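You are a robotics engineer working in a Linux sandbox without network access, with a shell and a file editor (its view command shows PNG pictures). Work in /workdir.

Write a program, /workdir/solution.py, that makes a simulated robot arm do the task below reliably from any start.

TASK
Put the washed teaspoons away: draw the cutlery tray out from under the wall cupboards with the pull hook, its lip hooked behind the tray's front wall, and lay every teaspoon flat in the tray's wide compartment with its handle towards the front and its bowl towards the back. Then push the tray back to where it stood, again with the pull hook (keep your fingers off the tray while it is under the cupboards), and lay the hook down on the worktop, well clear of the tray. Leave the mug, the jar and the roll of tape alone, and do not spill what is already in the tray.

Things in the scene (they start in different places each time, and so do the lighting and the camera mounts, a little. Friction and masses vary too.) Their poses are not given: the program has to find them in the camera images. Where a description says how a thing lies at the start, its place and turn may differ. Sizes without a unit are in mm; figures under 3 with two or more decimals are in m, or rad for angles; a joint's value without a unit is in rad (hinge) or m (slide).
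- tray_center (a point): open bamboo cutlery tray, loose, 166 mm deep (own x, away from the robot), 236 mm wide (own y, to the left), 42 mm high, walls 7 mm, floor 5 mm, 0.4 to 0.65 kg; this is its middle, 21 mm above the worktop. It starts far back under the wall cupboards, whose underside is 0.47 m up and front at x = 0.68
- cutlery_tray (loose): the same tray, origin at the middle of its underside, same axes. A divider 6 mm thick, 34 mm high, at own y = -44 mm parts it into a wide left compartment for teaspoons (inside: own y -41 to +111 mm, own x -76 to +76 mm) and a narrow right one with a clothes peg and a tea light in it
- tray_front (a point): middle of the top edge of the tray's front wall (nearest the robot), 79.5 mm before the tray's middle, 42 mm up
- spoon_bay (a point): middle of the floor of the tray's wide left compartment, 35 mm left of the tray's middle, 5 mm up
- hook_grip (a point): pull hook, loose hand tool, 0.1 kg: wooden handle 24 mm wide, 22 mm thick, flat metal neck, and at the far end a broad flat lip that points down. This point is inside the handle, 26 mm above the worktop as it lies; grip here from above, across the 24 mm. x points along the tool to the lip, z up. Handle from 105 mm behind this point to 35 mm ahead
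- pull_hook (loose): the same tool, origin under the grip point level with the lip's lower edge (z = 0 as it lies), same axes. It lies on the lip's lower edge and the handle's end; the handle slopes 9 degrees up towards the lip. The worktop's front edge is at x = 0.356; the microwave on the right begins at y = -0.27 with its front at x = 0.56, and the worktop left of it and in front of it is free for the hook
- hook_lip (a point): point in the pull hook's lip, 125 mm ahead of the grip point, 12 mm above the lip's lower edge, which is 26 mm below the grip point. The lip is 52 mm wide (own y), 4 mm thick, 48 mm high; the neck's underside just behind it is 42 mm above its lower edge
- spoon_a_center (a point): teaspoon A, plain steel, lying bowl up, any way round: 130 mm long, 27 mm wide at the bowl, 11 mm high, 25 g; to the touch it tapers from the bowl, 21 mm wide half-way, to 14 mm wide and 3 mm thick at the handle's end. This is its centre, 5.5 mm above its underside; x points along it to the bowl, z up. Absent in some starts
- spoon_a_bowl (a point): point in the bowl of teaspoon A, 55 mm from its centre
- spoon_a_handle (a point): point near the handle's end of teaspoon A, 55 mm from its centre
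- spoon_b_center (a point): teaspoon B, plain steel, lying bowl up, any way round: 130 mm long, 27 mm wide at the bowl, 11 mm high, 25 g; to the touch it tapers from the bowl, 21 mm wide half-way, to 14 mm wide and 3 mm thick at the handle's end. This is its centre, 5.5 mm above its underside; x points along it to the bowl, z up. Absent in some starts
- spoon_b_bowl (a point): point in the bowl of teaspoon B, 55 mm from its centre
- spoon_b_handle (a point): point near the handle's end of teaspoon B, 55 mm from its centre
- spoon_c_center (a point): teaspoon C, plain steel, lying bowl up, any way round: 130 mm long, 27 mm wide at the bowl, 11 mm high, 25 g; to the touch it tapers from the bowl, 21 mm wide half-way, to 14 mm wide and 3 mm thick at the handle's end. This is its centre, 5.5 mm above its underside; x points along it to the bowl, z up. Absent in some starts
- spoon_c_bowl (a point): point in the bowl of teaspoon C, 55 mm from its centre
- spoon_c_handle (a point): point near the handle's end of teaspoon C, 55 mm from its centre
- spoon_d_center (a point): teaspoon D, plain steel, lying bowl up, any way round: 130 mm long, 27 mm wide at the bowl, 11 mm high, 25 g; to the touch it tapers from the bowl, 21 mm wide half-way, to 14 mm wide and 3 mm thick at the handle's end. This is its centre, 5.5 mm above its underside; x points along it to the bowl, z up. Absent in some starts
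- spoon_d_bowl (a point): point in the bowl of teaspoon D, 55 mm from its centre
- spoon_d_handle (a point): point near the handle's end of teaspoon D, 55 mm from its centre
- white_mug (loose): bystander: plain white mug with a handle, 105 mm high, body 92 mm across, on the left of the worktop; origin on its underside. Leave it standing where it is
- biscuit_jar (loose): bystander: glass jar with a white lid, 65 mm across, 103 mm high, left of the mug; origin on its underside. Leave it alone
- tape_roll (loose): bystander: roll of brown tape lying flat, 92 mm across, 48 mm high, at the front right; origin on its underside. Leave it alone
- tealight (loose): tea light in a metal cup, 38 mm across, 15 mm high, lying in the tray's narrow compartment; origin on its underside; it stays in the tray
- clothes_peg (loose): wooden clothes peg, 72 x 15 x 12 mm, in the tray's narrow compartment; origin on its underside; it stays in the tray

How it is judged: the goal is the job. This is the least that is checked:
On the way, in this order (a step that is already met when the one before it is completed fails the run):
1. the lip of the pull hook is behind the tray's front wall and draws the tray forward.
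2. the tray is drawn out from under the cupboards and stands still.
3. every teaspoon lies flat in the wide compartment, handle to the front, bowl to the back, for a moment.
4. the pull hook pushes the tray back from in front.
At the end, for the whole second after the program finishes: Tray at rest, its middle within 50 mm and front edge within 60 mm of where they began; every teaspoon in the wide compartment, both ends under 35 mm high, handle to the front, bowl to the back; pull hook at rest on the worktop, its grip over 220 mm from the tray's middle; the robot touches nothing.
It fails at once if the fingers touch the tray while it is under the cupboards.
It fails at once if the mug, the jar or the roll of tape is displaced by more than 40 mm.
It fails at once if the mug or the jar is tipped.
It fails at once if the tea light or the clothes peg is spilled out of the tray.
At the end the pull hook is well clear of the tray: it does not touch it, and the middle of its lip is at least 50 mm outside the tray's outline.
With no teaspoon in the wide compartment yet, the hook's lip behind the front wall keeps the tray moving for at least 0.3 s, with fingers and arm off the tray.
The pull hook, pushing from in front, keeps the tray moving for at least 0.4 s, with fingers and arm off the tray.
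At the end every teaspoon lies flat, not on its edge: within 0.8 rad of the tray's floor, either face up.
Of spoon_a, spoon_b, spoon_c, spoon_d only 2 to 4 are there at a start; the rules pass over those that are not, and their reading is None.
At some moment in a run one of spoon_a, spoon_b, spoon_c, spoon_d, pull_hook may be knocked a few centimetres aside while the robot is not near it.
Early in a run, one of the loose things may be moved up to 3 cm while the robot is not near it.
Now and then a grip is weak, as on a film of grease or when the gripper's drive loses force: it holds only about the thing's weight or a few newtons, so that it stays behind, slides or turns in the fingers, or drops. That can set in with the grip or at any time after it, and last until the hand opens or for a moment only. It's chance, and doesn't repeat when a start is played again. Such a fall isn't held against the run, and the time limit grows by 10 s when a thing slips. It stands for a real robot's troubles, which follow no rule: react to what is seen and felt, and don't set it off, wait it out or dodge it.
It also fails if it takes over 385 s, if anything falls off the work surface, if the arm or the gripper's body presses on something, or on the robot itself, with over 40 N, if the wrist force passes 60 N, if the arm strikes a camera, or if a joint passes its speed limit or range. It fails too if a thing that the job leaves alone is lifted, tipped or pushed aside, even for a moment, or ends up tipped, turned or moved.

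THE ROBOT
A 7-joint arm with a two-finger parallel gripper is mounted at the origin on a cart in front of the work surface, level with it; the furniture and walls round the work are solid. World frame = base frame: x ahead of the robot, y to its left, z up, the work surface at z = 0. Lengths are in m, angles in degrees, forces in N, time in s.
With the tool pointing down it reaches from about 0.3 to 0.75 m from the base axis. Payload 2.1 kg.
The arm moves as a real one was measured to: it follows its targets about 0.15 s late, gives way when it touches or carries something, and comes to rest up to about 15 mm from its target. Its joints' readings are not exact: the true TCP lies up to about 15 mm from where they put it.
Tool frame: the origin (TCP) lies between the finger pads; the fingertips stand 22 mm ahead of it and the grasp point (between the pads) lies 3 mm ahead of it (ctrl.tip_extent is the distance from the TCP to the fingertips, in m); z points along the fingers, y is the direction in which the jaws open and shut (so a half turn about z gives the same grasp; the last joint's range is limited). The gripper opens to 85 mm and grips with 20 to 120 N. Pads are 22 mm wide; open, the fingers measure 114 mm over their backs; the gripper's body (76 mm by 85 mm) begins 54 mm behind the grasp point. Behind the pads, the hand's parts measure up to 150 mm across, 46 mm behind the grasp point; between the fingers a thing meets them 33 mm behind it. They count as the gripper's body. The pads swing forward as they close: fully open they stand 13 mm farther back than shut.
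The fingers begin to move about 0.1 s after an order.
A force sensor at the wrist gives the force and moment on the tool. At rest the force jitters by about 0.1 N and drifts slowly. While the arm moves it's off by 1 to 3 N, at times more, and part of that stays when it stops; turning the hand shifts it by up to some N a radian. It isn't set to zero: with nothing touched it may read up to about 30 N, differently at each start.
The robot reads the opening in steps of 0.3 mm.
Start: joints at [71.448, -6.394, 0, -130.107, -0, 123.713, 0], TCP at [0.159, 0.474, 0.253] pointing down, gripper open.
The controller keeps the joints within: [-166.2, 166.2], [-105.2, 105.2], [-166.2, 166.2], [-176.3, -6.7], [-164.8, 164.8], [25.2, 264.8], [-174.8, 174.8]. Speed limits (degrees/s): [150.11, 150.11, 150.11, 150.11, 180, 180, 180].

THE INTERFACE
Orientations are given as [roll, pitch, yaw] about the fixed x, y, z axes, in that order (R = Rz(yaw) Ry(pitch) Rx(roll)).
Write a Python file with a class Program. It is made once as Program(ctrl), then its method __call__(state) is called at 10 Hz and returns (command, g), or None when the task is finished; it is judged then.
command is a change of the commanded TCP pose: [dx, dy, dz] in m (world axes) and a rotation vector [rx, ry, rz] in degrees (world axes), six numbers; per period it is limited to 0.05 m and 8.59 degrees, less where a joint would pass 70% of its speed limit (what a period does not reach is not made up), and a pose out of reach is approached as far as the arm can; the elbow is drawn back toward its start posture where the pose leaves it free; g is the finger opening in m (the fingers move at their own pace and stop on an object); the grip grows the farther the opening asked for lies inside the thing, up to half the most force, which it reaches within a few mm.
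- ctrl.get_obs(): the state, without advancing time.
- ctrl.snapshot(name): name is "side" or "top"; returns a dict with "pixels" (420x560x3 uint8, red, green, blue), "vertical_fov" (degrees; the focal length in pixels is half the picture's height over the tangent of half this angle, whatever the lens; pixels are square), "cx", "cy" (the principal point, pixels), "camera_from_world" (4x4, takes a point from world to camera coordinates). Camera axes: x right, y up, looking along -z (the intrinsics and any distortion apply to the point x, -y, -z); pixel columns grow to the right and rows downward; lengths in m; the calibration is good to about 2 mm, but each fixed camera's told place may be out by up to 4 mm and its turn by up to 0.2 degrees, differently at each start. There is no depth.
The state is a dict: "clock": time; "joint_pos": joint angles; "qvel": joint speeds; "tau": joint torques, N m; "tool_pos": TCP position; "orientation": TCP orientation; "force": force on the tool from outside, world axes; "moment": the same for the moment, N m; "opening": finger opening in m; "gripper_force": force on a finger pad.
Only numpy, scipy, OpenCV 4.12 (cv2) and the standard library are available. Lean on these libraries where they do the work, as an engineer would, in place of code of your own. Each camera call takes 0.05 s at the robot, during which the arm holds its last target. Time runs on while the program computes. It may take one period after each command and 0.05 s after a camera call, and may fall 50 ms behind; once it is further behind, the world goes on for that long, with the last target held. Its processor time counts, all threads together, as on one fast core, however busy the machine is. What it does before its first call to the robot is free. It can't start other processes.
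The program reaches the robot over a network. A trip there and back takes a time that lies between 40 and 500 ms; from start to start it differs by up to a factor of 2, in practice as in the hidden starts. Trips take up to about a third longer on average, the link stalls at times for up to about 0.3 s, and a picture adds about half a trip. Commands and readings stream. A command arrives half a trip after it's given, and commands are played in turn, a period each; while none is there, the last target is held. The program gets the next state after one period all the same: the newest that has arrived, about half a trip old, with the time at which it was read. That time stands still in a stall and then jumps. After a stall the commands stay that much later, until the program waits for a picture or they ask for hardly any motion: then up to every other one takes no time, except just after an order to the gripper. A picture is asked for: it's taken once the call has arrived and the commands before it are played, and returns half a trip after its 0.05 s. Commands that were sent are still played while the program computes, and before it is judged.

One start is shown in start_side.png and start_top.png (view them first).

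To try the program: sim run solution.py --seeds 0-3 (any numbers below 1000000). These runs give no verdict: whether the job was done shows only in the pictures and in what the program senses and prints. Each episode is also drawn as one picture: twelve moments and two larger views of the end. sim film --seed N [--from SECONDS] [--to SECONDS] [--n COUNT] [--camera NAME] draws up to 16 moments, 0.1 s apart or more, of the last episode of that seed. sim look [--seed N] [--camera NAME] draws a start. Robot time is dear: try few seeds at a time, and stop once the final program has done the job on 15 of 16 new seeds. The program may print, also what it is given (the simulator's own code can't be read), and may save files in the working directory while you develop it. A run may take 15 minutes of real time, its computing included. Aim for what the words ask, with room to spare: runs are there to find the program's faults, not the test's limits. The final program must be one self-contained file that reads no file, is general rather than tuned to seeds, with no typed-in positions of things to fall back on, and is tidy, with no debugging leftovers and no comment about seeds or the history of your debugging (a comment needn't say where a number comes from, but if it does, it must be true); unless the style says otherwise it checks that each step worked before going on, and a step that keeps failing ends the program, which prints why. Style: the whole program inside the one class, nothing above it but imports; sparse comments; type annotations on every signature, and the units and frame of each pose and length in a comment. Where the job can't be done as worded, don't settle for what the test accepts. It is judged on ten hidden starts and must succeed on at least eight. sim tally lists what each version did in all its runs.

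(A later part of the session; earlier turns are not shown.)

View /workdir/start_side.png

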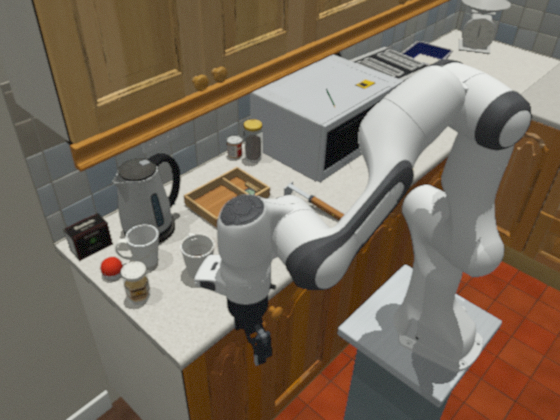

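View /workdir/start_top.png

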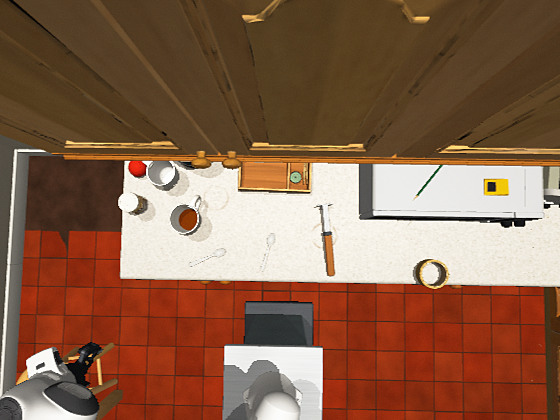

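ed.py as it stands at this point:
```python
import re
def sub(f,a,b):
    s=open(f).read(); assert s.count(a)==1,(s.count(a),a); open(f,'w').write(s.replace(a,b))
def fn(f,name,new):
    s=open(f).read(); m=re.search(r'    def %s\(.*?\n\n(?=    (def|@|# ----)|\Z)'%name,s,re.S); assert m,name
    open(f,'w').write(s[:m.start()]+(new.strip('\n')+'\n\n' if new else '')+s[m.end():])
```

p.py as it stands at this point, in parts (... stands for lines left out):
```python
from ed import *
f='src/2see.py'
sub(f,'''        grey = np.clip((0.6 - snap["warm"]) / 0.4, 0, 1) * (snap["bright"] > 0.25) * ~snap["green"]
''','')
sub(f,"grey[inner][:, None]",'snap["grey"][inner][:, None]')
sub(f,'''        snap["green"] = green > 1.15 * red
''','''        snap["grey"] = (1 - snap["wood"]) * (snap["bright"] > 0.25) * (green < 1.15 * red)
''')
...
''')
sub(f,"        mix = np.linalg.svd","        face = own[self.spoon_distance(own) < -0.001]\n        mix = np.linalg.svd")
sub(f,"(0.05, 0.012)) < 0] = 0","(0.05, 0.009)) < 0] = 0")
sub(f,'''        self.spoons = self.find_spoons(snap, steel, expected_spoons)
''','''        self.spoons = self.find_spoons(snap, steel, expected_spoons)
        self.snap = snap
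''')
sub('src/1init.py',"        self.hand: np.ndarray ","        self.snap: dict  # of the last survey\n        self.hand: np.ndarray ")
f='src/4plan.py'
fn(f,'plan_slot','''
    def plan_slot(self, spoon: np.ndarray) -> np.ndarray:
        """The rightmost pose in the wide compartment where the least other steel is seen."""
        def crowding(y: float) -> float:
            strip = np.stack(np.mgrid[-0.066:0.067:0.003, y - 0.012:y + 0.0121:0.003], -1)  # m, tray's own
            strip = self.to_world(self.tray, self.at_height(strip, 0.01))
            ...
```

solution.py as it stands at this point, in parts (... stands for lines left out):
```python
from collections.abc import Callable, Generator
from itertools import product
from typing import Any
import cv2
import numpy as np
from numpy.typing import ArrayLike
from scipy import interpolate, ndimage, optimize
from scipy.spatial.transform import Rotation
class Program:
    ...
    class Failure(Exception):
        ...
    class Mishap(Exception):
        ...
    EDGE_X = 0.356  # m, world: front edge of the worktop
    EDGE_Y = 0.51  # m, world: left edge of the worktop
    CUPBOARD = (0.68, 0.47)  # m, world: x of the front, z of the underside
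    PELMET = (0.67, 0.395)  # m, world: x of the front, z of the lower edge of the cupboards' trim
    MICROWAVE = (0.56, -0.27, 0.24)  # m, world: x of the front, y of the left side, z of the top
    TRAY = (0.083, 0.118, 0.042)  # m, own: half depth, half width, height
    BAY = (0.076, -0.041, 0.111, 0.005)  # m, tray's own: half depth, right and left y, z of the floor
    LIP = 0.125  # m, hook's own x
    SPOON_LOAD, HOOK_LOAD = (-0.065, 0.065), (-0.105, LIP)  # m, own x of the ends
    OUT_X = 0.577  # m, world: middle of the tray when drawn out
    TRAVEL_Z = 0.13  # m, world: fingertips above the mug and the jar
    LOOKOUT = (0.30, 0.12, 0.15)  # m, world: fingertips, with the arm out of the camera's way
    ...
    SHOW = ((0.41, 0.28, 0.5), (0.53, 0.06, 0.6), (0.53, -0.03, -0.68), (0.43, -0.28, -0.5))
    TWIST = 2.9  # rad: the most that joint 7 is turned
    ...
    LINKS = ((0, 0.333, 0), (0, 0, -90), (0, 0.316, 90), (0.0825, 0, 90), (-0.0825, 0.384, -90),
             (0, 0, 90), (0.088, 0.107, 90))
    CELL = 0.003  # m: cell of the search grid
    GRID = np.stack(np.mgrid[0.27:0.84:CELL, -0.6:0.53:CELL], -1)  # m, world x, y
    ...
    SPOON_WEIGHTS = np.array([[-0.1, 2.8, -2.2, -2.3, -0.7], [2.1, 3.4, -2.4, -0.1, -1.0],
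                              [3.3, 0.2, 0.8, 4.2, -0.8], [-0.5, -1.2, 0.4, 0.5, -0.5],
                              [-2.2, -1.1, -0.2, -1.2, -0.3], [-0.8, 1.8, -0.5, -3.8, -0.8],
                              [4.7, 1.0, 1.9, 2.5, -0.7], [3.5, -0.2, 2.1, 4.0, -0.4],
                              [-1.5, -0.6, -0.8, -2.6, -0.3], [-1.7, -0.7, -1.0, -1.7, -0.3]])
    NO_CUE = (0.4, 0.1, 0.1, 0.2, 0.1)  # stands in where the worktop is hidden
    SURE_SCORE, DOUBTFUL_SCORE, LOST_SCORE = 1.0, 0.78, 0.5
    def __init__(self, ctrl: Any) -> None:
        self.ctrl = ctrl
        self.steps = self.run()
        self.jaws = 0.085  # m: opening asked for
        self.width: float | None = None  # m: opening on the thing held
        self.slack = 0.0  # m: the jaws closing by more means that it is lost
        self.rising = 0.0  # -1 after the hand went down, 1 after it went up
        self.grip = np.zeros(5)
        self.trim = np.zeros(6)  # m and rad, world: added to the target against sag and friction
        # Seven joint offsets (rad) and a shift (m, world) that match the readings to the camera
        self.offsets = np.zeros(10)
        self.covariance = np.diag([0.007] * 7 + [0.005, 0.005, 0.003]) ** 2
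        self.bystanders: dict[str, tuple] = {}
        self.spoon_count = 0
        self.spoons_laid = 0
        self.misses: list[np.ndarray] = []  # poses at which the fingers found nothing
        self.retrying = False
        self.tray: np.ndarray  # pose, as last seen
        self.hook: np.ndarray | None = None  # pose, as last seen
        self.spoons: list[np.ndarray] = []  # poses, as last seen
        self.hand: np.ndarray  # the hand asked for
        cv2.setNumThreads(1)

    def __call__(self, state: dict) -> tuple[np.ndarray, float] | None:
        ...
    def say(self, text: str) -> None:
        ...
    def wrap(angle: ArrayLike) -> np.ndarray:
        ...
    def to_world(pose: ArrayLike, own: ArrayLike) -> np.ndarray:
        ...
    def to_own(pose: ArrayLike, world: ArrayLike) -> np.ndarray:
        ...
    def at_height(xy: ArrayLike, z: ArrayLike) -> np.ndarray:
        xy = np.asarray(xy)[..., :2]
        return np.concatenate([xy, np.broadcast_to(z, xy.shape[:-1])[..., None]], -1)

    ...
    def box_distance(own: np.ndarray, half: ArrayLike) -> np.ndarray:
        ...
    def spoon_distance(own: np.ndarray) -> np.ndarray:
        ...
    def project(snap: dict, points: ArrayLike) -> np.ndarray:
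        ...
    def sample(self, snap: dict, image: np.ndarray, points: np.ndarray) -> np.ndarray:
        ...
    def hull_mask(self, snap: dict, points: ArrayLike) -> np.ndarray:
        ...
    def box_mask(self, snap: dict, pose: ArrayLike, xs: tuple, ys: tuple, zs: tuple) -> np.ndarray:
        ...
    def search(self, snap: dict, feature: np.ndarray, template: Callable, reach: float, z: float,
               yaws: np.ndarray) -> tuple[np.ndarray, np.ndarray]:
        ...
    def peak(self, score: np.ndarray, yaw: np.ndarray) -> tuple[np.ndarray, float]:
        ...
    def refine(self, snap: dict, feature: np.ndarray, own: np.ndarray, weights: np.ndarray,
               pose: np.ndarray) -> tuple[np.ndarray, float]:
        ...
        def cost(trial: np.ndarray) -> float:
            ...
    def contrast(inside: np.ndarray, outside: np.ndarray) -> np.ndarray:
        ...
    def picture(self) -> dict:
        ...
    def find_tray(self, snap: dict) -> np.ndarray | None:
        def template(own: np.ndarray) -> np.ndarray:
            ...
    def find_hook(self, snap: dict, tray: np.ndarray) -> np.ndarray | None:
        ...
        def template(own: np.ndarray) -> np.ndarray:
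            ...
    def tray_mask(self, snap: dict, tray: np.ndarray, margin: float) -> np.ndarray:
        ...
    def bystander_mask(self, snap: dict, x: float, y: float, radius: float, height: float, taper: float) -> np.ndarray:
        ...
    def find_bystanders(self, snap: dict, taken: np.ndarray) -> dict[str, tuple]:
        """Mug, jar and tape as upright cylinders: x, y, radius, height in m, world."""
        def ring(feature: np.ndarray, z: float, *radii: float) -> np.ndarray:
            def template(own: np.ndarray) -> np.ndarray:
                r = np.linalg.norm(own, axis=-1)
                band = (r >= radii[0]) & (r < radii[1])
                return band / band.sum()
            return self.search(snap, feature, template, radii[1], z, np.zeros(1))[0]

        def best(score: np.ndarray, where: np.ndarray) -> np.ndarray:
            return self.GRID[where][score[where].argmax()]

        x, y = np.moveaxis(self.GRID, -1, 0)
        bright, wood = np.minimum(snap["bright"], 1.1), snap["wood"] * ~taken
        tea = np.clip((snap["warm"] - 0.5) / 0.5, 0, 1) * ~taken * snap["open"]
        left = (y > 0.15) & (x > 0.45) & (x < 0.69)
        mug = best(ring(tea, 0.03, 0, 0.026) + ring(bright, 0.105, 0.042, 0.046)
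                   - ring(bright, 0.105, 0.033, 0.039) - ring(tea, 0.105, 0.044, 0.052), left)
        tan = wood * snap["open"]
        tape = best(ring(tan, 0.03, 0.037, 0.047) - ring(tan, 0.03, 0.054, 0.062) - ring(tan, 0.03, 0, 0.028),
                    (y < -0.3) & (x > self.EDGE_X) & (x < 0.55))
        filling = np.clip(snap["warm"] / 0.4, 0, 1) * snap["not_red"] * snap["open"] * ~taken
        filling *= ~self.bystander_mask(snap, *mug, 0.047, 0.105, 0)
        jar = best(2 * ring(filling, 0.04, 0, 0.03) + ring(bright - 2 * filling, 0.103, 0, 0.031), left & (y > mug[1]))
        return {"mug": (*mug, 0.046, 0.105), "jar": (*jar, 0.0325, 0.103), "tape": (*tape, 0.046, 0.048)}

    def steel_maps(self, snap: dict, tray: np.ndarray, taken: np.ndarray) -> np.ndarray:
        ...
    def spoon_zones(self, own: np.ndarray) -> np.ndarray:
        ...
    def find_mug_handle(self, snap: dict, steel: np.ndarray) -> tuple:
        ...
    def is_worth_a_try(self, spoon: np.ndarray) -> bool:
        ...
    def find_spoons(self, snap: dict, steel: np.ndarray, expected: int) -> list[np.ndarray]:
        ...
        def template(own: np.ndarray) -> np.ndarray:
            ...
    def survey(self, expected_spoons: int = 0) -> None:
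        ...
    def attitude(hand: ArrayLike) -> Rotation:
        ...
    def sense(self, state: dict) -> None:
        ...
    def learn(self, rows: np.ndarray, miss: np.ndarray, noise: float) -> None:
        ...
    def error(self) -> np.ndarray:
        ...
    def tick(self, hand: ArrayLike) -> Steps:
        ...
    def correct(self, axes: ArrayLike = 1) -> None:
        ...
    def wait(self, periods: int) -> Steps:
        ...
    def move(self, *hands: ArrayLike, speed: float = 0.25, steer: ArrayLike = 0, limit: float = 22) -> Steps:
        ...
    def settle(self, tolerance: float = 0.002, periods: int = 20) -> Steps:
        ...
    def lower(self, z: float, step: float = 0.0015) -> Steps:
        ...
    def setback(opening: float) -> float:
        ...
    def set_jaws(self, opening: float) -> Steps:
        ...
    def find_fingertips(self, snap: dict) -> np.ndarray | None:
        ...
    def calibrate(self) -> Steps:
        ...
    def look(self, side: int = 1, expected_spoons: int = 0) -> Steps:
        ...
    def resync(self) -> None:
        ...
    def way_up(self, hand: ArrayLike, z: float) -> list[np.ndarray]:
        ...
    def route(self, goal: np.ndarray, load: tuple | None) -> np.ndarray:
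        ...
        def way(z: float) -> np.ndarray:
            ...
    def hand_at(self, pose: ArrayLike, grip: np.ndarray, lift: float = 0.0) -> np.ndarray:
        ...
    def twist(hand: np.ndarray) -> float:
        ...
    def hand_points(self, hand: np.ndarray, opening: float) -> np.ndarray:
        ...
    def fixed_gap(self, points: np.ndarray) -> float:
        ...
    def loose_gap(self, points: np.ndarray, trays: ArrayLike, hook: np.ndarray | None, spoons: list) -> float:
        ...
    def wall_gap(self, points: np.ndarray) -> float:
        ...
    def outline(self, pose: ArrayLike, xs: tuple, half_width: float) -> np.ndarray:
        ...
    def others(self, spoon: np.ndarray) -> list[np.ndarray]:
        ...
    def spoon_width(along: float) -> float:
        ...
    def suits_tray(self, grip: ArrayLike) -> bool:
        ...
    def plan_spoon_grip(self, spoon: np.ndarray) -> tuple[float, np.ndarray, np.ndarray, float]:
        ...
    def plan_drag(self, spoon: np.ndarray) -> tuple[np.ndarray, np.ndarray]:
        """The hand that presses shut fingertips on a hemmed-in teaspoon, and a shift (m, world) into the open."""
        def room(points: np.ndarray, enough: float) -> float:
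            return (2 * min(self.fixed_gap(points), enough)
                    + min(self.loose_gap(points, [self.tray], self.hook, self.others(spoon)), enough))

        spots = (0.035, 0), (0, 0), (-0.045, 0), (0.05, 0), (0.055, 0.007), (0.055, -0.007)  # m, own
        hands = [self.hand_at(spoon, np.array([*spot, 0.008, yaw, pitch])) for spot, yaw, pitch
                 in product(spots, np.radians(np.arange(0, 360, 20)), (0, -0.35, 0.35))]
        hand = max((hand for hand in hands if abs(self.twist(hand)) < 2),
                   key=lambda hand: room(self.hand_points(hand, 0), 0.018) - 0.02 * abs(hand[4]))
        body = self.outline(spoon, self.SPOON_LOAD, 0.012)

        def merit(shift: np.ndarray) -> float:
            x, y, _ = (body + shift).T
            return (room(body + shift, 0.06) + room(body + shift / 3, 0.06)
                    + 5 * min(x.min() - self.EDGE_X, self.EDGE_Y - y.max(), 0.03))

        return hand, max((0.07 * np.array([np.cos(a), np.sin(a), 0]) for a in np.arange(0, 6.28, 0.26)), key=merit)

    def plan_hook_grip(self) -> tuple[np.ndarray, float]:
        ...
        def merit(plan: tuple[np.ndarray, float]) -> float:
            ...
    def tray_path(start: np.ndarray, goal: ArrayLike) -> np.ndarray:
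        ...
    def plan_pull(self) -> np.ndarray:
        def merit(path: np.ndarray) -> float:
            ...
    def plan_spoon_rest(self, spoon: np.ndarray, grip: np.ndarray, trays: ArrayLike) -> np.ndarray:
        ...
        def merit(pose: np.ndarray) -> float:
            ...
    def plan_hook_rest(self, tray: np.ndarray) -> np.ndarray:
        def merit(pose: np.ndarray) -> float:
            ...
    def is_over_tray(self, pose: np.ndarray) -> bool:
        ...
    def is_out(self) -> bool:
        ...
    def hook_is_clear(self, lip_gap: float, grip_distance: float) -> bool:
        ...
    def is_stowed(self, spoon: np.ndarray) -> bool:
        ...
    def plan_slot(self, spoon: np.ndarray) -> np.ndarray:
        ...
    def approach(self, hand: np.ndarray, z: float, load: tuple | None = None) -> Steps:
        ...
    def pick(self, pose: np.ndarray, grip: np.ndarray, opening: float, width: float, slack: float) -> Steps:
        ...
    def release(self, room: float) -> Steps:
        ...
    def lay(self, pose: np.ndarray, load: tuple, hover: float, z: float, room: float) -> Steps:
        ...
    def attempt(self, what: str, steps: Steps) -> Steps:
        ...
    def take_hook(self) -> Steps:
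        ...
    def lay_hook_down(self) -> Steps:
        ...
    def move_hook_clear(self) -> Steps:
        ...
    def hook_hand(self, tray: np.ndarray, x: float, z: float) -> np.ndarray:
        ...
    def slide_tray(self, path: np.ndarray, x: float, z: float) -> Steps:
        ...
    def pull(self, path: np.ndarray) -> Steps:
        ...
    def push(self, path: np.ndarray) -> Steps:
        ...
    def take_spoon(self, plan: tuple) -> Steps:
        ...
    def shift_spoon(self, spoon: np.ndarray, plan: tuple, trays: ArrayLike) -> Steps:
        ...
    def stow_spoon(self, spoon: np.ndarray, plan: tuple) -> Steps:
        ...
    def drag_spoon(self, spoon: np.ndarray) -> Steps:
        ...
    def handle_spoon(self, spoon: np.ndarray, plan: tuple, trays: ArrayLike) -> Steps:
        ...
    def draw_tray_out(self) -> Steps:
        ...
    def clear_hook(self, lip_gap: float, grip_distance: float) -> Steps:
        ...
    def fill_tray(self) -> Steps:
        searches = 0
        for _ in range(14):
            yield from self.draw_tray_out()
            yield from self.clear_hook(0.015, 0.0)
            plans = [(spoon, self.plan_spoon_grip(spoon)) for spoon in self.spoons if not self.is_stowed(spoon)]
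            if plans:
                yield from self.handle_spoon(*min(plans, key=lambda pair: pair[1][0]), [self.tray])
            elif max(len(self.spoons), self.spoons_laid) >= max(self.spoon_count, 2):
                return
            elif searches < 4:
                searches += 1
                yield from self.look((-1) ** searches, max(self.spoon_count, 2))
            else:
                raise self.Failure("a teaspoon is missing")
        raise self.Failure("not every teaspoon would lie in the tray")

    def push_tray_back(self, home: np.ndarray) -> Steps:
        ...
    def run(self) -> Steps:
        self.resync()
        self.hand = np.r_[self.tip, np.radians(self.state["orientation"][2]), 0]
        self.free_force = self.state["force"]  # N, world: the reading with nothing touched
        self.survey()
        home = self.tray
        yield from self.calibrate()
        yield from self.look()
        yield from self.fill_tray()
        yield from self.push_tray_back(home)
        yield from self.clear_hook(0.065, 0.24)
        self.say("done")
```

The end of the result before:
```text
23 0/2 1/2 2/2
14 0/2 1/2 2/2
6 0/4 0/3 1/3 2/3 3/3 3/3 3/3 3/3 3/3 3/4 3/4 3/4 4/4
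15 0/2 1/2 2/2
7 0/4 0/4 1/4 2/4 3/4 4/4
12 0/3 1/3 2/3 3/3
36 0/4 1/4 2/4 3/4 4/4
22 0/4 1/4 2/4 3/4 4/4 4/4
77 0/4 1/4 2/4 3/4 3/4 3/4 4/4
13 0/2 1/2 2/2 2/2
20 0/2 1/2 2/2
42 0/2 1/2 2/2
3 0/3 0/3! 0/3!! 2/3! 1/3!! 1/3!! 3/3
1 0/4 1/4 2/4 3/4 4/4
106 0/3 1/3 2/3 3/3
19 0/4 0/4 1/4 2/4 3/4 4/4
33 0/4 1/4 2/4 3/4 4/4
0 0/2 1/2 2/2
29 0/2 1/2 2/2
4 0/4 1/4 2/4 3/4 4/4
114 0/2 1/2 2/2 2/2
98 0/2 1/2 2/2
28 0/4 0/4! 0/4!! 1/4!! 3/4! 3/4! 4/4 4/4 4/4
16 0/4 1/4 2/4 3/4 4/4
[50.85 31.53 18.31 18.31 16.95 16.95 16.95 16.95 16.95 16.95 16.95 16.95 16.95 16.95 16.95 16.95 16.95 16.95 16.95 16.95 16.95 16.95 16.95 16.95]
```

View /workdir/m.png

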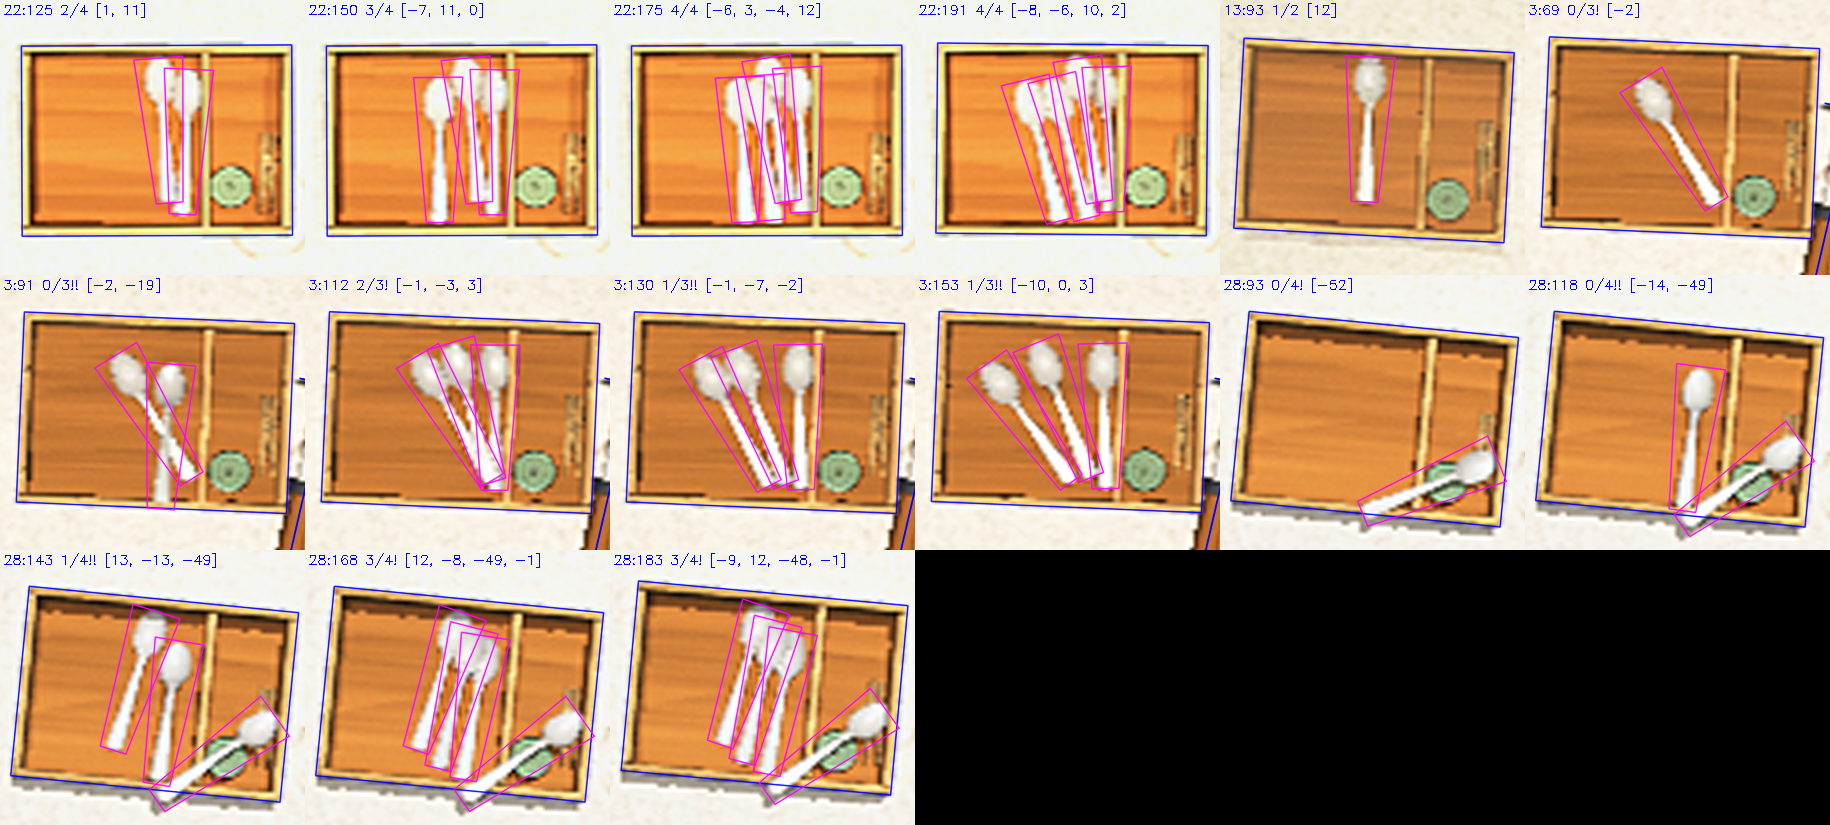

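```bash
cd /workdir; cat > p.py <<'E'
from ed import *
f='src/5task.py'
sub(f,'''            plans = [(spoon, self.plan_spoon_grip(spoon)) for spoon in self.spoons if not self.is_stowed(spoon)]
            if plans:
                yield from self.handle_spoon(*min(plans, key=lambda pair: pair[1][0]), [self.tray])
            elif max(len(self.spoons), self.spoons_laid) >= max(self.spoon_count, 2):
                return
''','''            expected = max(self.spoon_count, 2)
            plans = [(spoon, self.plan_spoon_grip(spoon)) for spoon in self.spoons if not self.is_stowed(spoon)]
            if plans:
                # The easiest first, but one that lies badly in the tray before it gets neighbours.
                spoon, plan = min(plans, key=lambda pair: pair[1][0] - 0.1 * self.is_over_tray(pair[0]))
                yield from self.handle_spoon(spoon, plan, [self.tray])
            elif len(self.spoons) >= expected or searches >= 2 and self.spoons_laid >= expected:
                self.say(f"{len(self.spoons)} of {expected} teaspoons seen in the wide compartment, none elsewhere")
                return
''')
sub(f,"searches, max(self.spoon_count, 2))","searches, expected)")
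sub(f,'''        self.say("done")''','''        moved = max(np.hypot(*np.subtract(self.bystanders[name], bystanders[name])[:2])
                    for name in ("mug", "jar", "tape"))
        self.say(f"done: tray {1000 * np.linalg.norm(self.tray[:2] - home[:2]):.0f} mm from where it stood, "
                 f"hook clear, mug, jar and tape seen within {1000 * moved:.0f} mm of their places")''')
sub(f,"        home = self.tray\n","        home, bystanders = self.tray, self.bystanders\n")
sub('src/1init.py',"        self.bystanders: dict[str, tuple] = {}\n","        self.bystanders: dict[str, tuple] = {}  # x, y, radius, height: m, world\n")
sub('src/1init.py',"        self.grip = np.zeros(5)\n","        self.grip = np.zeros(5)  # on the thing held\n")
sub('src/2see.py',"        xy = np.asarray(xy)[..., :2]\n","        # m, in the frame of xy\n        xy = np.asarray(xy)[..., :2]\n")
sub('src/2see.py',"*radii: float) -> np.ndarray:\n","*radii: float) -> np.ndarray:\n            # Mean between two radii (m) about each cell, at height z (m, world)\n")
sub('src/4plan.py',"enough: float) -> float:\n","enough: float) -> float:\n            # m, world\n")
E
python3 p.py; cat src/[0-9]*.py > solution.py; awk 'length>120{print FNR": "length}' solution.py; grep -n -i -e dbg -e seed -e 'open(' solution.py; sed -n '50,345p' solution.py
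```

```bash
cd /workdir; cat > ends.py <<'E'
import sys,re,cv2,numpy as np
c=[]
for s,f in re.findall(r'seed (\d+) drawn, picture: (\S+)',open(sys.argv[1]).read()):
    im=cv2.imread(f); a=cv2.resize(im[825:985,110:480],(555,240),interpolation=cv2.INTER_CUBIC); b=cv2.resize(im[840:950,775:905],(390,330),interpolation=cv2.INTER_CUBIC)
    a=np.vstack([a,np.zeros((90,555,3),np.uint8)]); cv2.putText(a,s,(10,290),0,1,(255,255,255),2); c.append(np.hstack([a,b]))
if len(c)%2:c.append(c[0]*0)
cv2.imwrite('m.png',np.vstack([np.hstack(c[i:i+2]) for i in range(0,len(c),2)]))
E
(sim run solution.py --seeds 1000-1003; sim run solution.py --seeds 1004-1007) > v1.txt; grep -v -e drawn -e printed: -e 's  laying' v1.txt | sed 's/peaks (.*): {/{/'; python3 ends.py v1.txt
```

View /workdir/m.png

```text
                              [3.3, 0.2, 0.8, 4.2, -0.8], [-0.5, -1.2, 0.4, 0.5, -0.5],
                              [-2.2, -1.1, -0.2, -1.2, -0.3], [-0.8, 1.8, -0.5, -3.8, -0.8],
                              [4.7, 1.0, 1.9, 2.5, -0.7], [3.5, -0.2, 2.1, 4.0, -0.4],
                              [-1.5, -0.6, -0.8, -2.6, -0.3], [-1.7, -0.7, -1.0, -1.7, -0.3]])
    NO_CUE = (0.4, 0.1, 0.1, 0.2, 0.1)  # stands in where the worktop is hidden
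    SURE_SCORE, DOUBTFUL_SCORE, LOST_SCORE = 1.0, 0.78, 0.5

    def __init__(self, ctrl: Any) -> None:
        self.ctrl = ctrl
        self.steps = self.run()
        self.jaws = 0.085  # m: opening asked for
        self.width: float | None = None  # m: opening on the thing held
        self.slack = 0.0  # m: the jaws closing by more means that it is lost
        self.rising = 0.0  # -1 after the hand went down, 1 after it went up
        self.grip = np.zeros(5)  # on the thing held
        self.trim = np.zeros(6)  # m and rad, world: added to the target against sag and friction
        # Seven joint offsets (rad) and a shift (m, world) that match the readings to the camera
        self.offsets = np.zeros(10)
        self.covariance = np.diag([0.007] * 7 + [0.005, 0.005, 0.003]) ** 2
        self.bystanders: dict[str, tuple] = {}  # x, y, radius, height: m, world
        self.spoon_count = 0
        self.spoons_laid = 0
        self.misses: list[np.ndarray] = []  # poses at which the fingers found nothing
        self.retrying = False
        self.tray: np.ndarray  # pose, as last seen
        self.hook: np.ndarray | None = None  # pose, as last seen
        self.spoons: list[np.ndarray] = []  # poses, as last seen
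        self.snap: dict  # of the last survey
        self.hand: np.ndarray  # the hand asked for
        cv2.setNumThreads(1)

    def __call__(self, state: dict) -> tuple[np.ndarray, float] | None:
        self.sense(state)
        try:
            return next(self.steps, None)
        except self.Failure as failure:
            self.say(f"giving up: {failure}")
            return None

    def say(self, text: str) -> None:
        print(f"{self.state['clock']:5.1f} s  {text}")

    # ---- geometry ----

    @staticmethod
    def wrap(angle: ArrayLike) -> np.ndarray:
        return (np.asarray(angle) + np.pi) % (2 * np.pi) - np.pi

    @staticmethod
    def to_world(pose: ArrayLike, own: ArrayLike) -> np.ndarray:
        # own: m, (..., 2) or (..., 3) in the frame of the pose; a third column is kept as it is
        c, s = np.cos(pose[2]), np.sin(pose[2])
        out = np.array(own, float)
        out[..., :2] = out[..., :2] @ [[c, s], [-s, c]] + pose[:2]
        return out

    @staticmethod
    def to_own(pose: ArrayLike, world: ArrayLike) -> np.ndarray:
        # m, world to x, y in the frame of the pose
        c, s = np.cos(pose[2]), np.sin(pose[2])
        return (np.asarray(world)[..., :2] - pose[:2]) @ [[c, -s], [s, c]]

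    @staticmethod
    def at_height(xy: ArrayLike, z: ArrayLike) -> np.ndarray:
        # m, in the frame of xy
        xy = np.asarray(xy)[..., :2]
        return np.concatenate([xy, np.broadcast_to(z, xy.shape[:-1])[..., None]], -1)

    @staticmethod
    def box_distance(own: np.ndarray, half: ArrayLike) -> np.ndarray:
        # m, signed, from own x, y to a rectangle about the origin
        d = np.abs(own) - half[:2]
        return np.linalg.norm(np.maximum(d, 0), axis=-1) + np.minimum(d.max(-1), 0)

    @staticmethod
    def spoon_distance(own: np.ndarray) -> np.ndarray:
        # m, signed, from own x, y to a teaspoon's visible outline
        x, y = own[..., 0], own[..., 1]
        bowl = (np.hypot((x - 0.044) / 0.021, y / 0.0135) - 1) * 0.016
        half_width = np.interp(x, [-0.06, 0.01], [0.0065, 0.003])
        return np.minimum(bowl, np.maximum(np.abs(y) - half_width, np.abs(x + 0.015) - 0.05))

    @staticmethod
    def project(snap: dict, points: ArrayLike) -> np.ndarray:
        # m, world to pixels (column, row)
        view = snap["camera_from_world"]
        cam = np.asarray(points) @ view[:3, :3].T + view[:3, 3]
        focal = len(snap["pixels"]) / 2 / np.tan(np.radians(snap["vertical_fov"]) / 2)
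        return [snap["cx"], snap["cy"]] + focal * cam[..., :2] / cam[..., 2:] * [-1, 1]

    # ---- vision ----

    def sample(self, snap: dict, image: np.ndarray, points: np.ndarray) -> np.ndarray:
        # points: m, world, (rows, columns, 3)
        uv = self.project(snap, points).astype(np.float32)
        return cv2.remap(np.asarray(image, np.float32), uv, None, cv2.INTER_LINEAR)

    def hull_mask(self, snap: dict, points: ArrayLike) -> np.ndarray:
        # points: m, world
        mask = np.zeros(snap["pixels"].shape[:2], np.uint8)
        hull = cv2.convexHull(np.round(self.project(snap, points) * 16).astype(np.int32))
        return cv2.fillConvexPoly(mask, hull, 1, shift=4) > 0

    def box_mask(self, snap: dict, pose: ArrayLike, xs: tuple, ys: tuple, zs: tuple) -> np.ndarray:
        # xs, ys, zs: m, extent of a box in the frame of the pose
        return self.hull_mask(snap, self.to_world(pose, list(product(xs, ys, zs))))

    def search(self, snap: dict, feature: np.ndarray, template: Callable, reach: float, z: float,
               yaws: np.ndarray) -> tuple[np.ndarray, np.ndarray]:
        """Best score and yaw in each grid cell of a template (own x, y to weight) at height z, m."""
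        flat = self.sample(snap, feature, self.at_height(self.GRID, z))
        best, best_yaw = np.full(flat.shape[:2], -np.inf), np.zeros(flat.shape[:2])
        n = round(reach / self.CELL)
        flat = cv2.copyMakeBorder(flat, n, n, n, n, cv2.BORDER_CONSTANT)
        patch = np.stack(np.mgrid[-n:n + 1, -n:n + 1], -1) * self.CELL
        for yaw in yaws:
            kernel = template(self.to_own((0, 0, yaw), patch)).astype(np.float32)
            score = cv2.matchTemplate(flat, kernel, cv2.TM_CCORR)
            best_yaw[score > best] = yaw
            best = np.maximum(best, score)
        return best, best_yaw

    def peak(self, score: np.ndarray, yaw: np.ndarray) -> tuple[np.ndarray, float]:
        cell = np.unravel_index(score.argmax(), score.shape)
        return np.r_[self.GRID[cell], yaw[cell]], score[cell]

    def refine(self, snap: dict, feature: np.ndarray, own: np.ndarray, weights: np.ndarray,
               pose: np.ndarray) -> tuple[np.ndarray, float]:
        """The pose near the given one at which weighted own points (m) collect most of a feature."""
        def cost(trial: np.ndarray) -> float:
            return -np.vdot(self.sample(snap, feature, self.to_world(trial, own)[None]), weights)

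        feature = feature.astype(np.float32)
        simplex = pose + np.vstack([np.zeros(3), np.diag([0.003, 0.003, 0.04])])
        fit = optimize.minimize(cost, pose, method="Nelder-Mead",
                                options={"initial_simplex": simplex, "xatol": 3e-4, "maxfev": 150})
        return np.r_[fit.x[:2], self.wrap(fit.x[2])], -fit.fun

    @staticmethod
    def contrast(inside: np.ndarray, outside: np.ndarray) -> np.ndarray:
        return inside / inside.sum() - outside / outside.sum()

    def picture(self) -> dict:
        """A snap with the maps that the detectors share."""
        snap = dict(self.ctrl.snapshot("top"))
        origin = np.zeros(3)
        snap["worktop"] = self.box_mask(snap, origin, (0.38, 0.55), (-0.45, 0.45), (0,))
        white = np.percentile(snap["pixels"][snap["worktop"]], 65, axis=0)
        rgb = (snap["pixels"] + np.float32(4)) / (white + 4).astype(np.float32)
        red, green, blue = np.moveaxis(rgb, -1, 0)
        snap["bright"] = rgb.mean(-1)
        snap["warm"] = np.log(red / blue)
        snap["wood"] = np.clip((snap["warm"] - 0.2) / 0.4, 0, 1)
        x, z = self.CUPBOARD
        snap["open"] = self.hull_mask(snap, [[self.EDGE_X + 0.012, -0.9, 0], [self.EDGE_X + 0.012, 0.9, 0],
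                                             [x - 0.02, -0.6, z], [x - 0.02, 0.6, z]])
        snap["open"] &= self.box_mask(snap, origin, (0.2, 1), (-0.9, self.EDGE_Y - 0.018), (0,))
        snap["not_red"] = green > 0.42 * red
        snap["grey"] = (1 - snap["wood"]) * (snap["bright"] > 0.25) * (green < 1.15 * red)
        return snap

    def find_tray(self, snap: dict) -> np.ndarray | None:
        def template(own: np.ndarray) -> np.ndarray:
            d = self.box_distance(own, self.TRAY)
            front = np.where(own[..., 0] < -0.05, 3, 1)
            return self.contrast(front * ((d < 0) & (d > -0.016)), front * ((d > 0) & (d < 0.016)))

        wood = (snap["wood"] - 0.5) * snap["open"]
        pose, _ = self.peak(*self.search(snap, wood, template, 0.165, 0.03, np.radians(np.arange(-36, 37, 4))))
        walls = [(np.linspace((-0.08, s * 0.118, 0.042), (0.08, s * 0.118, 0.042), 80), (0, s * 0.004, 0))
                 for s in (-1, 1)]
        walls += [(np.linspace((s * 0.083, -0.11, z), (s * 0.083, 0.11, z), 110), (s * 0.004, 0, 0))
                  for s, z in ((-1, 0.0), (1, 0.042))]
        edge = np.vstack([line + k * np.array(step) for k in (-1, -0.4, 0.4, 1) for line, step in walls])
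        pose, score = self.refine(snap, wood, edge, np.repeat([2, -2], len(edge) // 2) / len(edge), pose)
        return pose if score > 0.15 else None

    def find_hook(self, snap: dict, tray: np.ndarray) -> np.ndarray | None:
        """Pose of the grip point."""
        def template(own: np.ndarray) -> np.ndarray:
            d = self.box_distance(own + [0.0385, 0], (0.0665, 0.012))
            return self.contrast(d < 0, (d > 0) & (d < 0.01))

        wood = np.clip((snap["warm"] - 0.25) / 0.5, 0, 1)
        wood *= snap["open"] | snap["not_red"] & self.box_mask(snap, np.zeros(3), (0.2, 0.4), (-0.4, 0.4), (0,))
        wood[self.tray_mask(snap, tray, 0.002)] = 0
        pose, _ = self.peak(*self.search(snap, wood, template, 0.12, 0.03, np.radians(np.arange(-72, 73, 6))))
        own = np.stack(np.mgrid[-0.1155:0.04:0.001, -0.023:0.024:0.002], -1).reshape(-1, 2)
        pose, score = self.refine(snap, wood, self.at_height(own, 0.03 + 0.158 * own[:, 0]), template(own), pose)
        return pose if score > 0.55 else None

    def tray_mask(self, snap: dict, tray: np.ndarray, margin: float) -> np.ndarray:
        x, y = np.add(self.TRAY[:2], margin)  # m, own
        return self.box_mask(snap, tray, (-x, x), (-y, y), (0, self.TRAY[2]))

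    def bystander_mask(self, snap: dict, x: float, y: float, radius: float, height: float, taper: float) -> np.ndarray:
        # m, world; its radius on the worktop is less by the taper
        return self.hull_mask(snap, [(x + r * np.cos(a), y + r * np.sin(a), z) for a in np.arange(0, 6.28, 0.3)
                                     for r, z in ((radius - taper, 0), (radius + 0.001, height))])

    def find_bystanders(self, snap: dict, taken: np.ndarray) -> dict[str, tuple]:
        """Mug, jar and tape as upright cylinders: x, y, radius, height in m, world."""
        def ring(feature: np.ndarray, z: float, *radii: float) -> np.ndarray:
            # Mean between two radii (m) about each cell, at height z (m, world)
            def template(own: np.ndarray) -> np.ndarray:
                r = np.linalg.norm(own, axis=-1)
                band = (r >= radii[0]) & (r < radii[1])
                return band / band.sum()
            return self.search(snap, feature, template, radii[1], z, np.zeros(1))[0]

        def best(score: np.ndarray, where: np.ndarray) -> np.ndarray:
            return self.GRID[where][score[where].argmax()]

        x, y = np.moveaxis(self.GRID, -1, 0)
        bright, wood = np.minimum(snap["bright"], 1.1), snap["wood"] * ~taken
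        tea = np.clip((snap["warm"] - 0.5) / 0.5, 0, 1) * ~taken * snap["open"]
        left = (y > 0.15) & (x > 0.45) & (x < 0.69)
        mug = best(ring(tea, 0.03, 0, 0.026) + ring(bright, 0.105, 0.042, 0.046)
                   - ring(bright, 0.105, 0.033, 0.039) - ring(tea, 0.105, 0.044, 0.052), left)
        tan = wood * snap["open"]
        tape = best(ring(tan, 0.03, 0.037, 0.047) - ring(tan, 0.03, 0.054, 0.062) - ring(tan, 0.03, 0, 0.028),
                    (y < -0.3) & (x > self.EDGE_X) & (x < 0.55))
        filling = np.clip(snap["warm"] / 0.4, 0, 1) * snap["not_red"] * snap["open"] * ~taken
        filling *= ~self.bystander_mask(snap, *mug, 0.047, 0.105, 0)
        jar = best(2 * ring(filling, 0.04, 0, 0.03) + ring(bright - 2 * filling, 0.103, 0, 0.031), left & (y > mug[1]))
        return {"mug": (*mug, 0.046, 0.105), "jar": (*jar, 0.0325, 0.103), "tape": (*tape, 0.046, 0.048)}

    def steel_maps(self, snap: dict, tray: np.ndarray, taken: np.ndarray) -> np.ndarray:
        """Cues from 0 to 1: unlike the worktop's speckle, bluer, redder, thin dark line, broad shadow."""
        pixels = snap["pixels"]
        change = np.log((pixels + np.float32(8)) / (cv2.medianBlur(pixels, 15) + np.float32(8)))
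        speckle = change[snap["worktop"]]
        size = np.linalg.norm(speckle, axis=1)
        spread = np.cov(speckle[size <= np.percentile(size, 70)].T) + 1e-5 * np.eye(3)
        surprise = np.linalg.norm(change @ np.linalg.cholesky(np.linalg.inv(spread)), axis=-1)
        warm = np.clip(128 + 300 * snap["warm"], 0, 255)
        tint = (warm - cv2.medianBlur(warm.round().astype(np.uint8), 15)) / 15
        dark = cv2.morphologyEx(np.log(snap["bright"]), cv2.MORPH_BLACKHAT, np.ones((3, 3)))
        grain = np.percentile(dark[snap["worktop"]], 75) + 0.004
        maps = np.dstack([np.log(surprise / 2.5 + 1e-6) / np.log(3), -tint * (snap["warm"] < 0.2), tint,
                          (dark / grain - 1) / 2, (-change.mean(-1) - dark - 0.1) / 0.2]).clip(0, 1)
        maps[taken | ~snap["open"]] = self.NO_CUE
        inner = self.tray_mask(snap, tray, -0.005) & snap["open"]
        maps[inner] = snap["grey"][inner][:, None] * [1, 1, 0, 0, 0]
        return maps.astype(np.float32)

    def spoon_zones(self, own: np.ndarray) -> np.ndarray:
        """Share of own x, y (m) in five bands about the outline, for the handle and then for the bowl."""
        d = self.spoon_distance(own)
        knots = [-0.008, -0.0035, 0, 0.0035, 0.008, 0.013]
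        bands = np.stack([np.interp(d, knots, row) for row in np.eye(6)[:5]], -1)
        bowl = own[..., :1] > 0.022
        return np.concatenate([bands * ~bowl, bands * bowl], -1)

    def find_mug_handle(self, snap: dict, steel: np.ndarray) -> tuple:
        """A cylinder (m, world) round the mug's handle, which from above looks like a teaspoon's."""
        mug = self.bystanders["mug"][:2]
        own = np.stack(np.mgrid[0.052:0.09:0.002, -0.018:0.019:0.002], -1)  # m, x outwards
        top = self.at_height(own, 0.085)
        weights = self.spoon_zones([0.013, 0] - own) @ self.SPOON_WEIGHTS
        _, yaw = max((np.vdot(weights, self.sample(snap, steel, self.to_world((*mug, yaw), top))), yaw)
                     for yaw in np.radians(np.arange(-110, 31, 3)))
        return *self.to_world((*mug, yaw), (0.06, 0)), 0.022, 0.095

    def is_worth_a_try(self, spoon: np.ndarray) -> bool:
        """A faint teaspoon counts unless it could be the shadow of hook or tray, or was not there to the touch."""
        ends = self.to_world(spoon, [(-0.05, 0, 0), (0.05, 0, 0)])
        beside = max(self.loose_gap(end[None], [self.tray], self.hook, []) for end in ends) < 0.035
        missed = any(np.linalg.norm(spoon[:2] - miss[:2]) < 0.03 for miss in self.misses)
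        return (self.is_over_tray(spoon) or not beside) and not missed

    def find_spoons(self, snap: dict, steel: np.ndarray, expected: int) -> list[np.ndarray]:
        """Poses; half-hidden teaspoons count as long as there are fewer than expected."""
        def template(own: np.ndarray) -> np.ndarray:
            zones = self.spoon_zones(own)
            return zones @ self.SPOON_WEIGHTS / zones.sum()

        own = np.stack(np.mgrid[-0.08:0.082:0.002, -0.026:0.027:0.002], -1).reshape(-1, 2)
        own = self.at_height(own[template(own).any(-1)], 0.007)
        face = own[self.spoon_distance(own) < -0.001]
        mix = np.linalg.svd(self.SPOON_WEIGHTS)[2][:2].T  # two blends of the cues do for the coarse search
        score, yaw = self.search(snap, steel @ mix, lambda patch: template(patch) @ mix, 0.081, 0.007,
                                 np.radians(np.arange(-180, 180, 5)))
        score[self.GRID[..., 0] > 0.66] = 0
        spoons, sure = [], 0
        for _ in range(14):
            doubtful = self.LOST_SCORE if len(spoons) < expected else self.DOUBTFUL_SCORE
            pose, coarse = self.peak(score, yaw)
            if coarse < 0.65 * doubtful or len(spoons) == 4:
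                break
            score[self.box_distance(self.to_own(pose, self.GRID), (0.05, 0.009)) < 0] = 0
            # Neighbours in the tray spoil the score: there it is enough that the shape is filled with steel.
            in_tray = self.is_over_tray(pose)
            pose, total = max((self.refine(snap, steel, own, template(own), pose + [0, 0, turn])
                               for turn in (0, np.pi)), key=lambda fit: fit[1] + 0.1 * in_tray * np.cos(fit[0][2]))
            filled = in_tray and self.sample(snap, steel[..., 1], self.to_world(pose, face)[None]).mean() > 0.7
```

```text
seed 1000: ran (159.2 s, 7.76 s of it while the program computed)
  {'wrist_N': 15.69, 'joint_speed': 0.47}
     18.7 s  drawing the tray out
     28.4 s  mishap: it slipped from the fingers
     34.1 s  drawing the tray out
    120.5 s  2 of 2 teaspoons seen in the wide compartment, none elsewhere
    120.5 s  pushing the tray back
    157.7 s  done: tray 3 mm from where it stood, hook clear, mug, jar and tape seen within 0 mm of their places
seed 1001: ran (185.42 s, 6.79 s of it while the program computed)
  {'wrist_N': 13.04, 'joint_speed': 0.47}
     17.2 s  drawing the tray out
    147.7 s  4 of 4 teaspoons seen in the wide compartment, none elsewhere
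    147.7 s  pushing the tray back
    183.9 s  done: tray 6 mm from where it stood, hook clear, mug, jar and tape seen within 0 mm of their places
seed 1002: ran (184.5 s, 9.27 s of it while the program computed)
  {'wrist_N': 17.95, 'joint_speed': 0.48}
     18.3 s  moving a teaspoon on the worktop
     40.9 s  drawing the tray out
    149.4 s  3 of 3 teaspoons seen in the wide compartment, none elsewhere
    149.4 s  pushing the tray back
    183.0 s  done: tray 16 mm from where it stood, hook clear, mug, jar and tape seen within 0 mm of their places
seed 1003: ran (197.08 s, 10.22 s of it while the program computed)
  {'wrist_N': 18.4, 'joint_speed': 0.57}
     18.7 s  moving a teaspoon on the worktop
     41.8 s  drawing the tray out
    160.5 s  3 of 3 teaspoons seen in the wide compartment, none elsewhere
    160.5 s  pushing the tray back
    195.5 s  done: tray 6 mm from where it stood, hook clear, mug, jar and tape seen within 0 mm of their places
4 run
seed 1004: ran (165.27 s, 7.76 s of it while the program computed)
  {'wrist_N': 14.59, 'joint_speed': 0.47}
     18.6 s  drawing the tray out
    128.2 s  3 of 3 teaspoons seen in the wide compartment, none elsewhere
    128.2 s  pushing the tray back
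    163.7 s  done: tray 3 mm from where it stood, hook clear, mug, jar and tape seen within 0 mm of their places
seed 1005: ran (141.97 s, 6.46 s of it while the program computed)
  {'wrist_N': 12.93, 'joint_speed': 0.47}
     18.3 s  drawing the tray out
    105.1 s  2 of 2 teaspoons seen in the wide compartment, none elsewhere
    105.1 s  pushing the tray back
    140.4 s  done: tray 9 mm from where it stood, hook clear, mug, jar and tape seen within 0 mm of their places
seed 1006: ran (188.97 s, 8.88 s of it while the program computed)
  {'wrist_N': 22.33, 'joint_speed': 0.48}
     18.3 s  moving a teaspoon on the worktop
     40.5 s  drawing the tray out
    150.8 s  3 of 3 teaspoons seen in the wide compartment, none elsewhere
    150.8 s  pushing the tray back
    187.4 s  done: tray 8 mm from where it stood, hook clear, mug, jar and tape seen within 0 mm of their places
seed 1007: ran (212.75 s, 10.38 s of it while the program computed)
  {'wrist_N': 17.46, 'joint_speed': 0.54}
     18.2 s  moving a teaspoon on the worktop
     39.9 s  drawing the tray out
    175.8 s  4 of 4 teaspoons seen in the wide compartment, none elsewhere
    175.8 s  pushing the tray back
    211.2 s  done: tray 7 mm from where it stood, hook clear, mug, jar and tape seen within 0 mm of their places
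4 run
```

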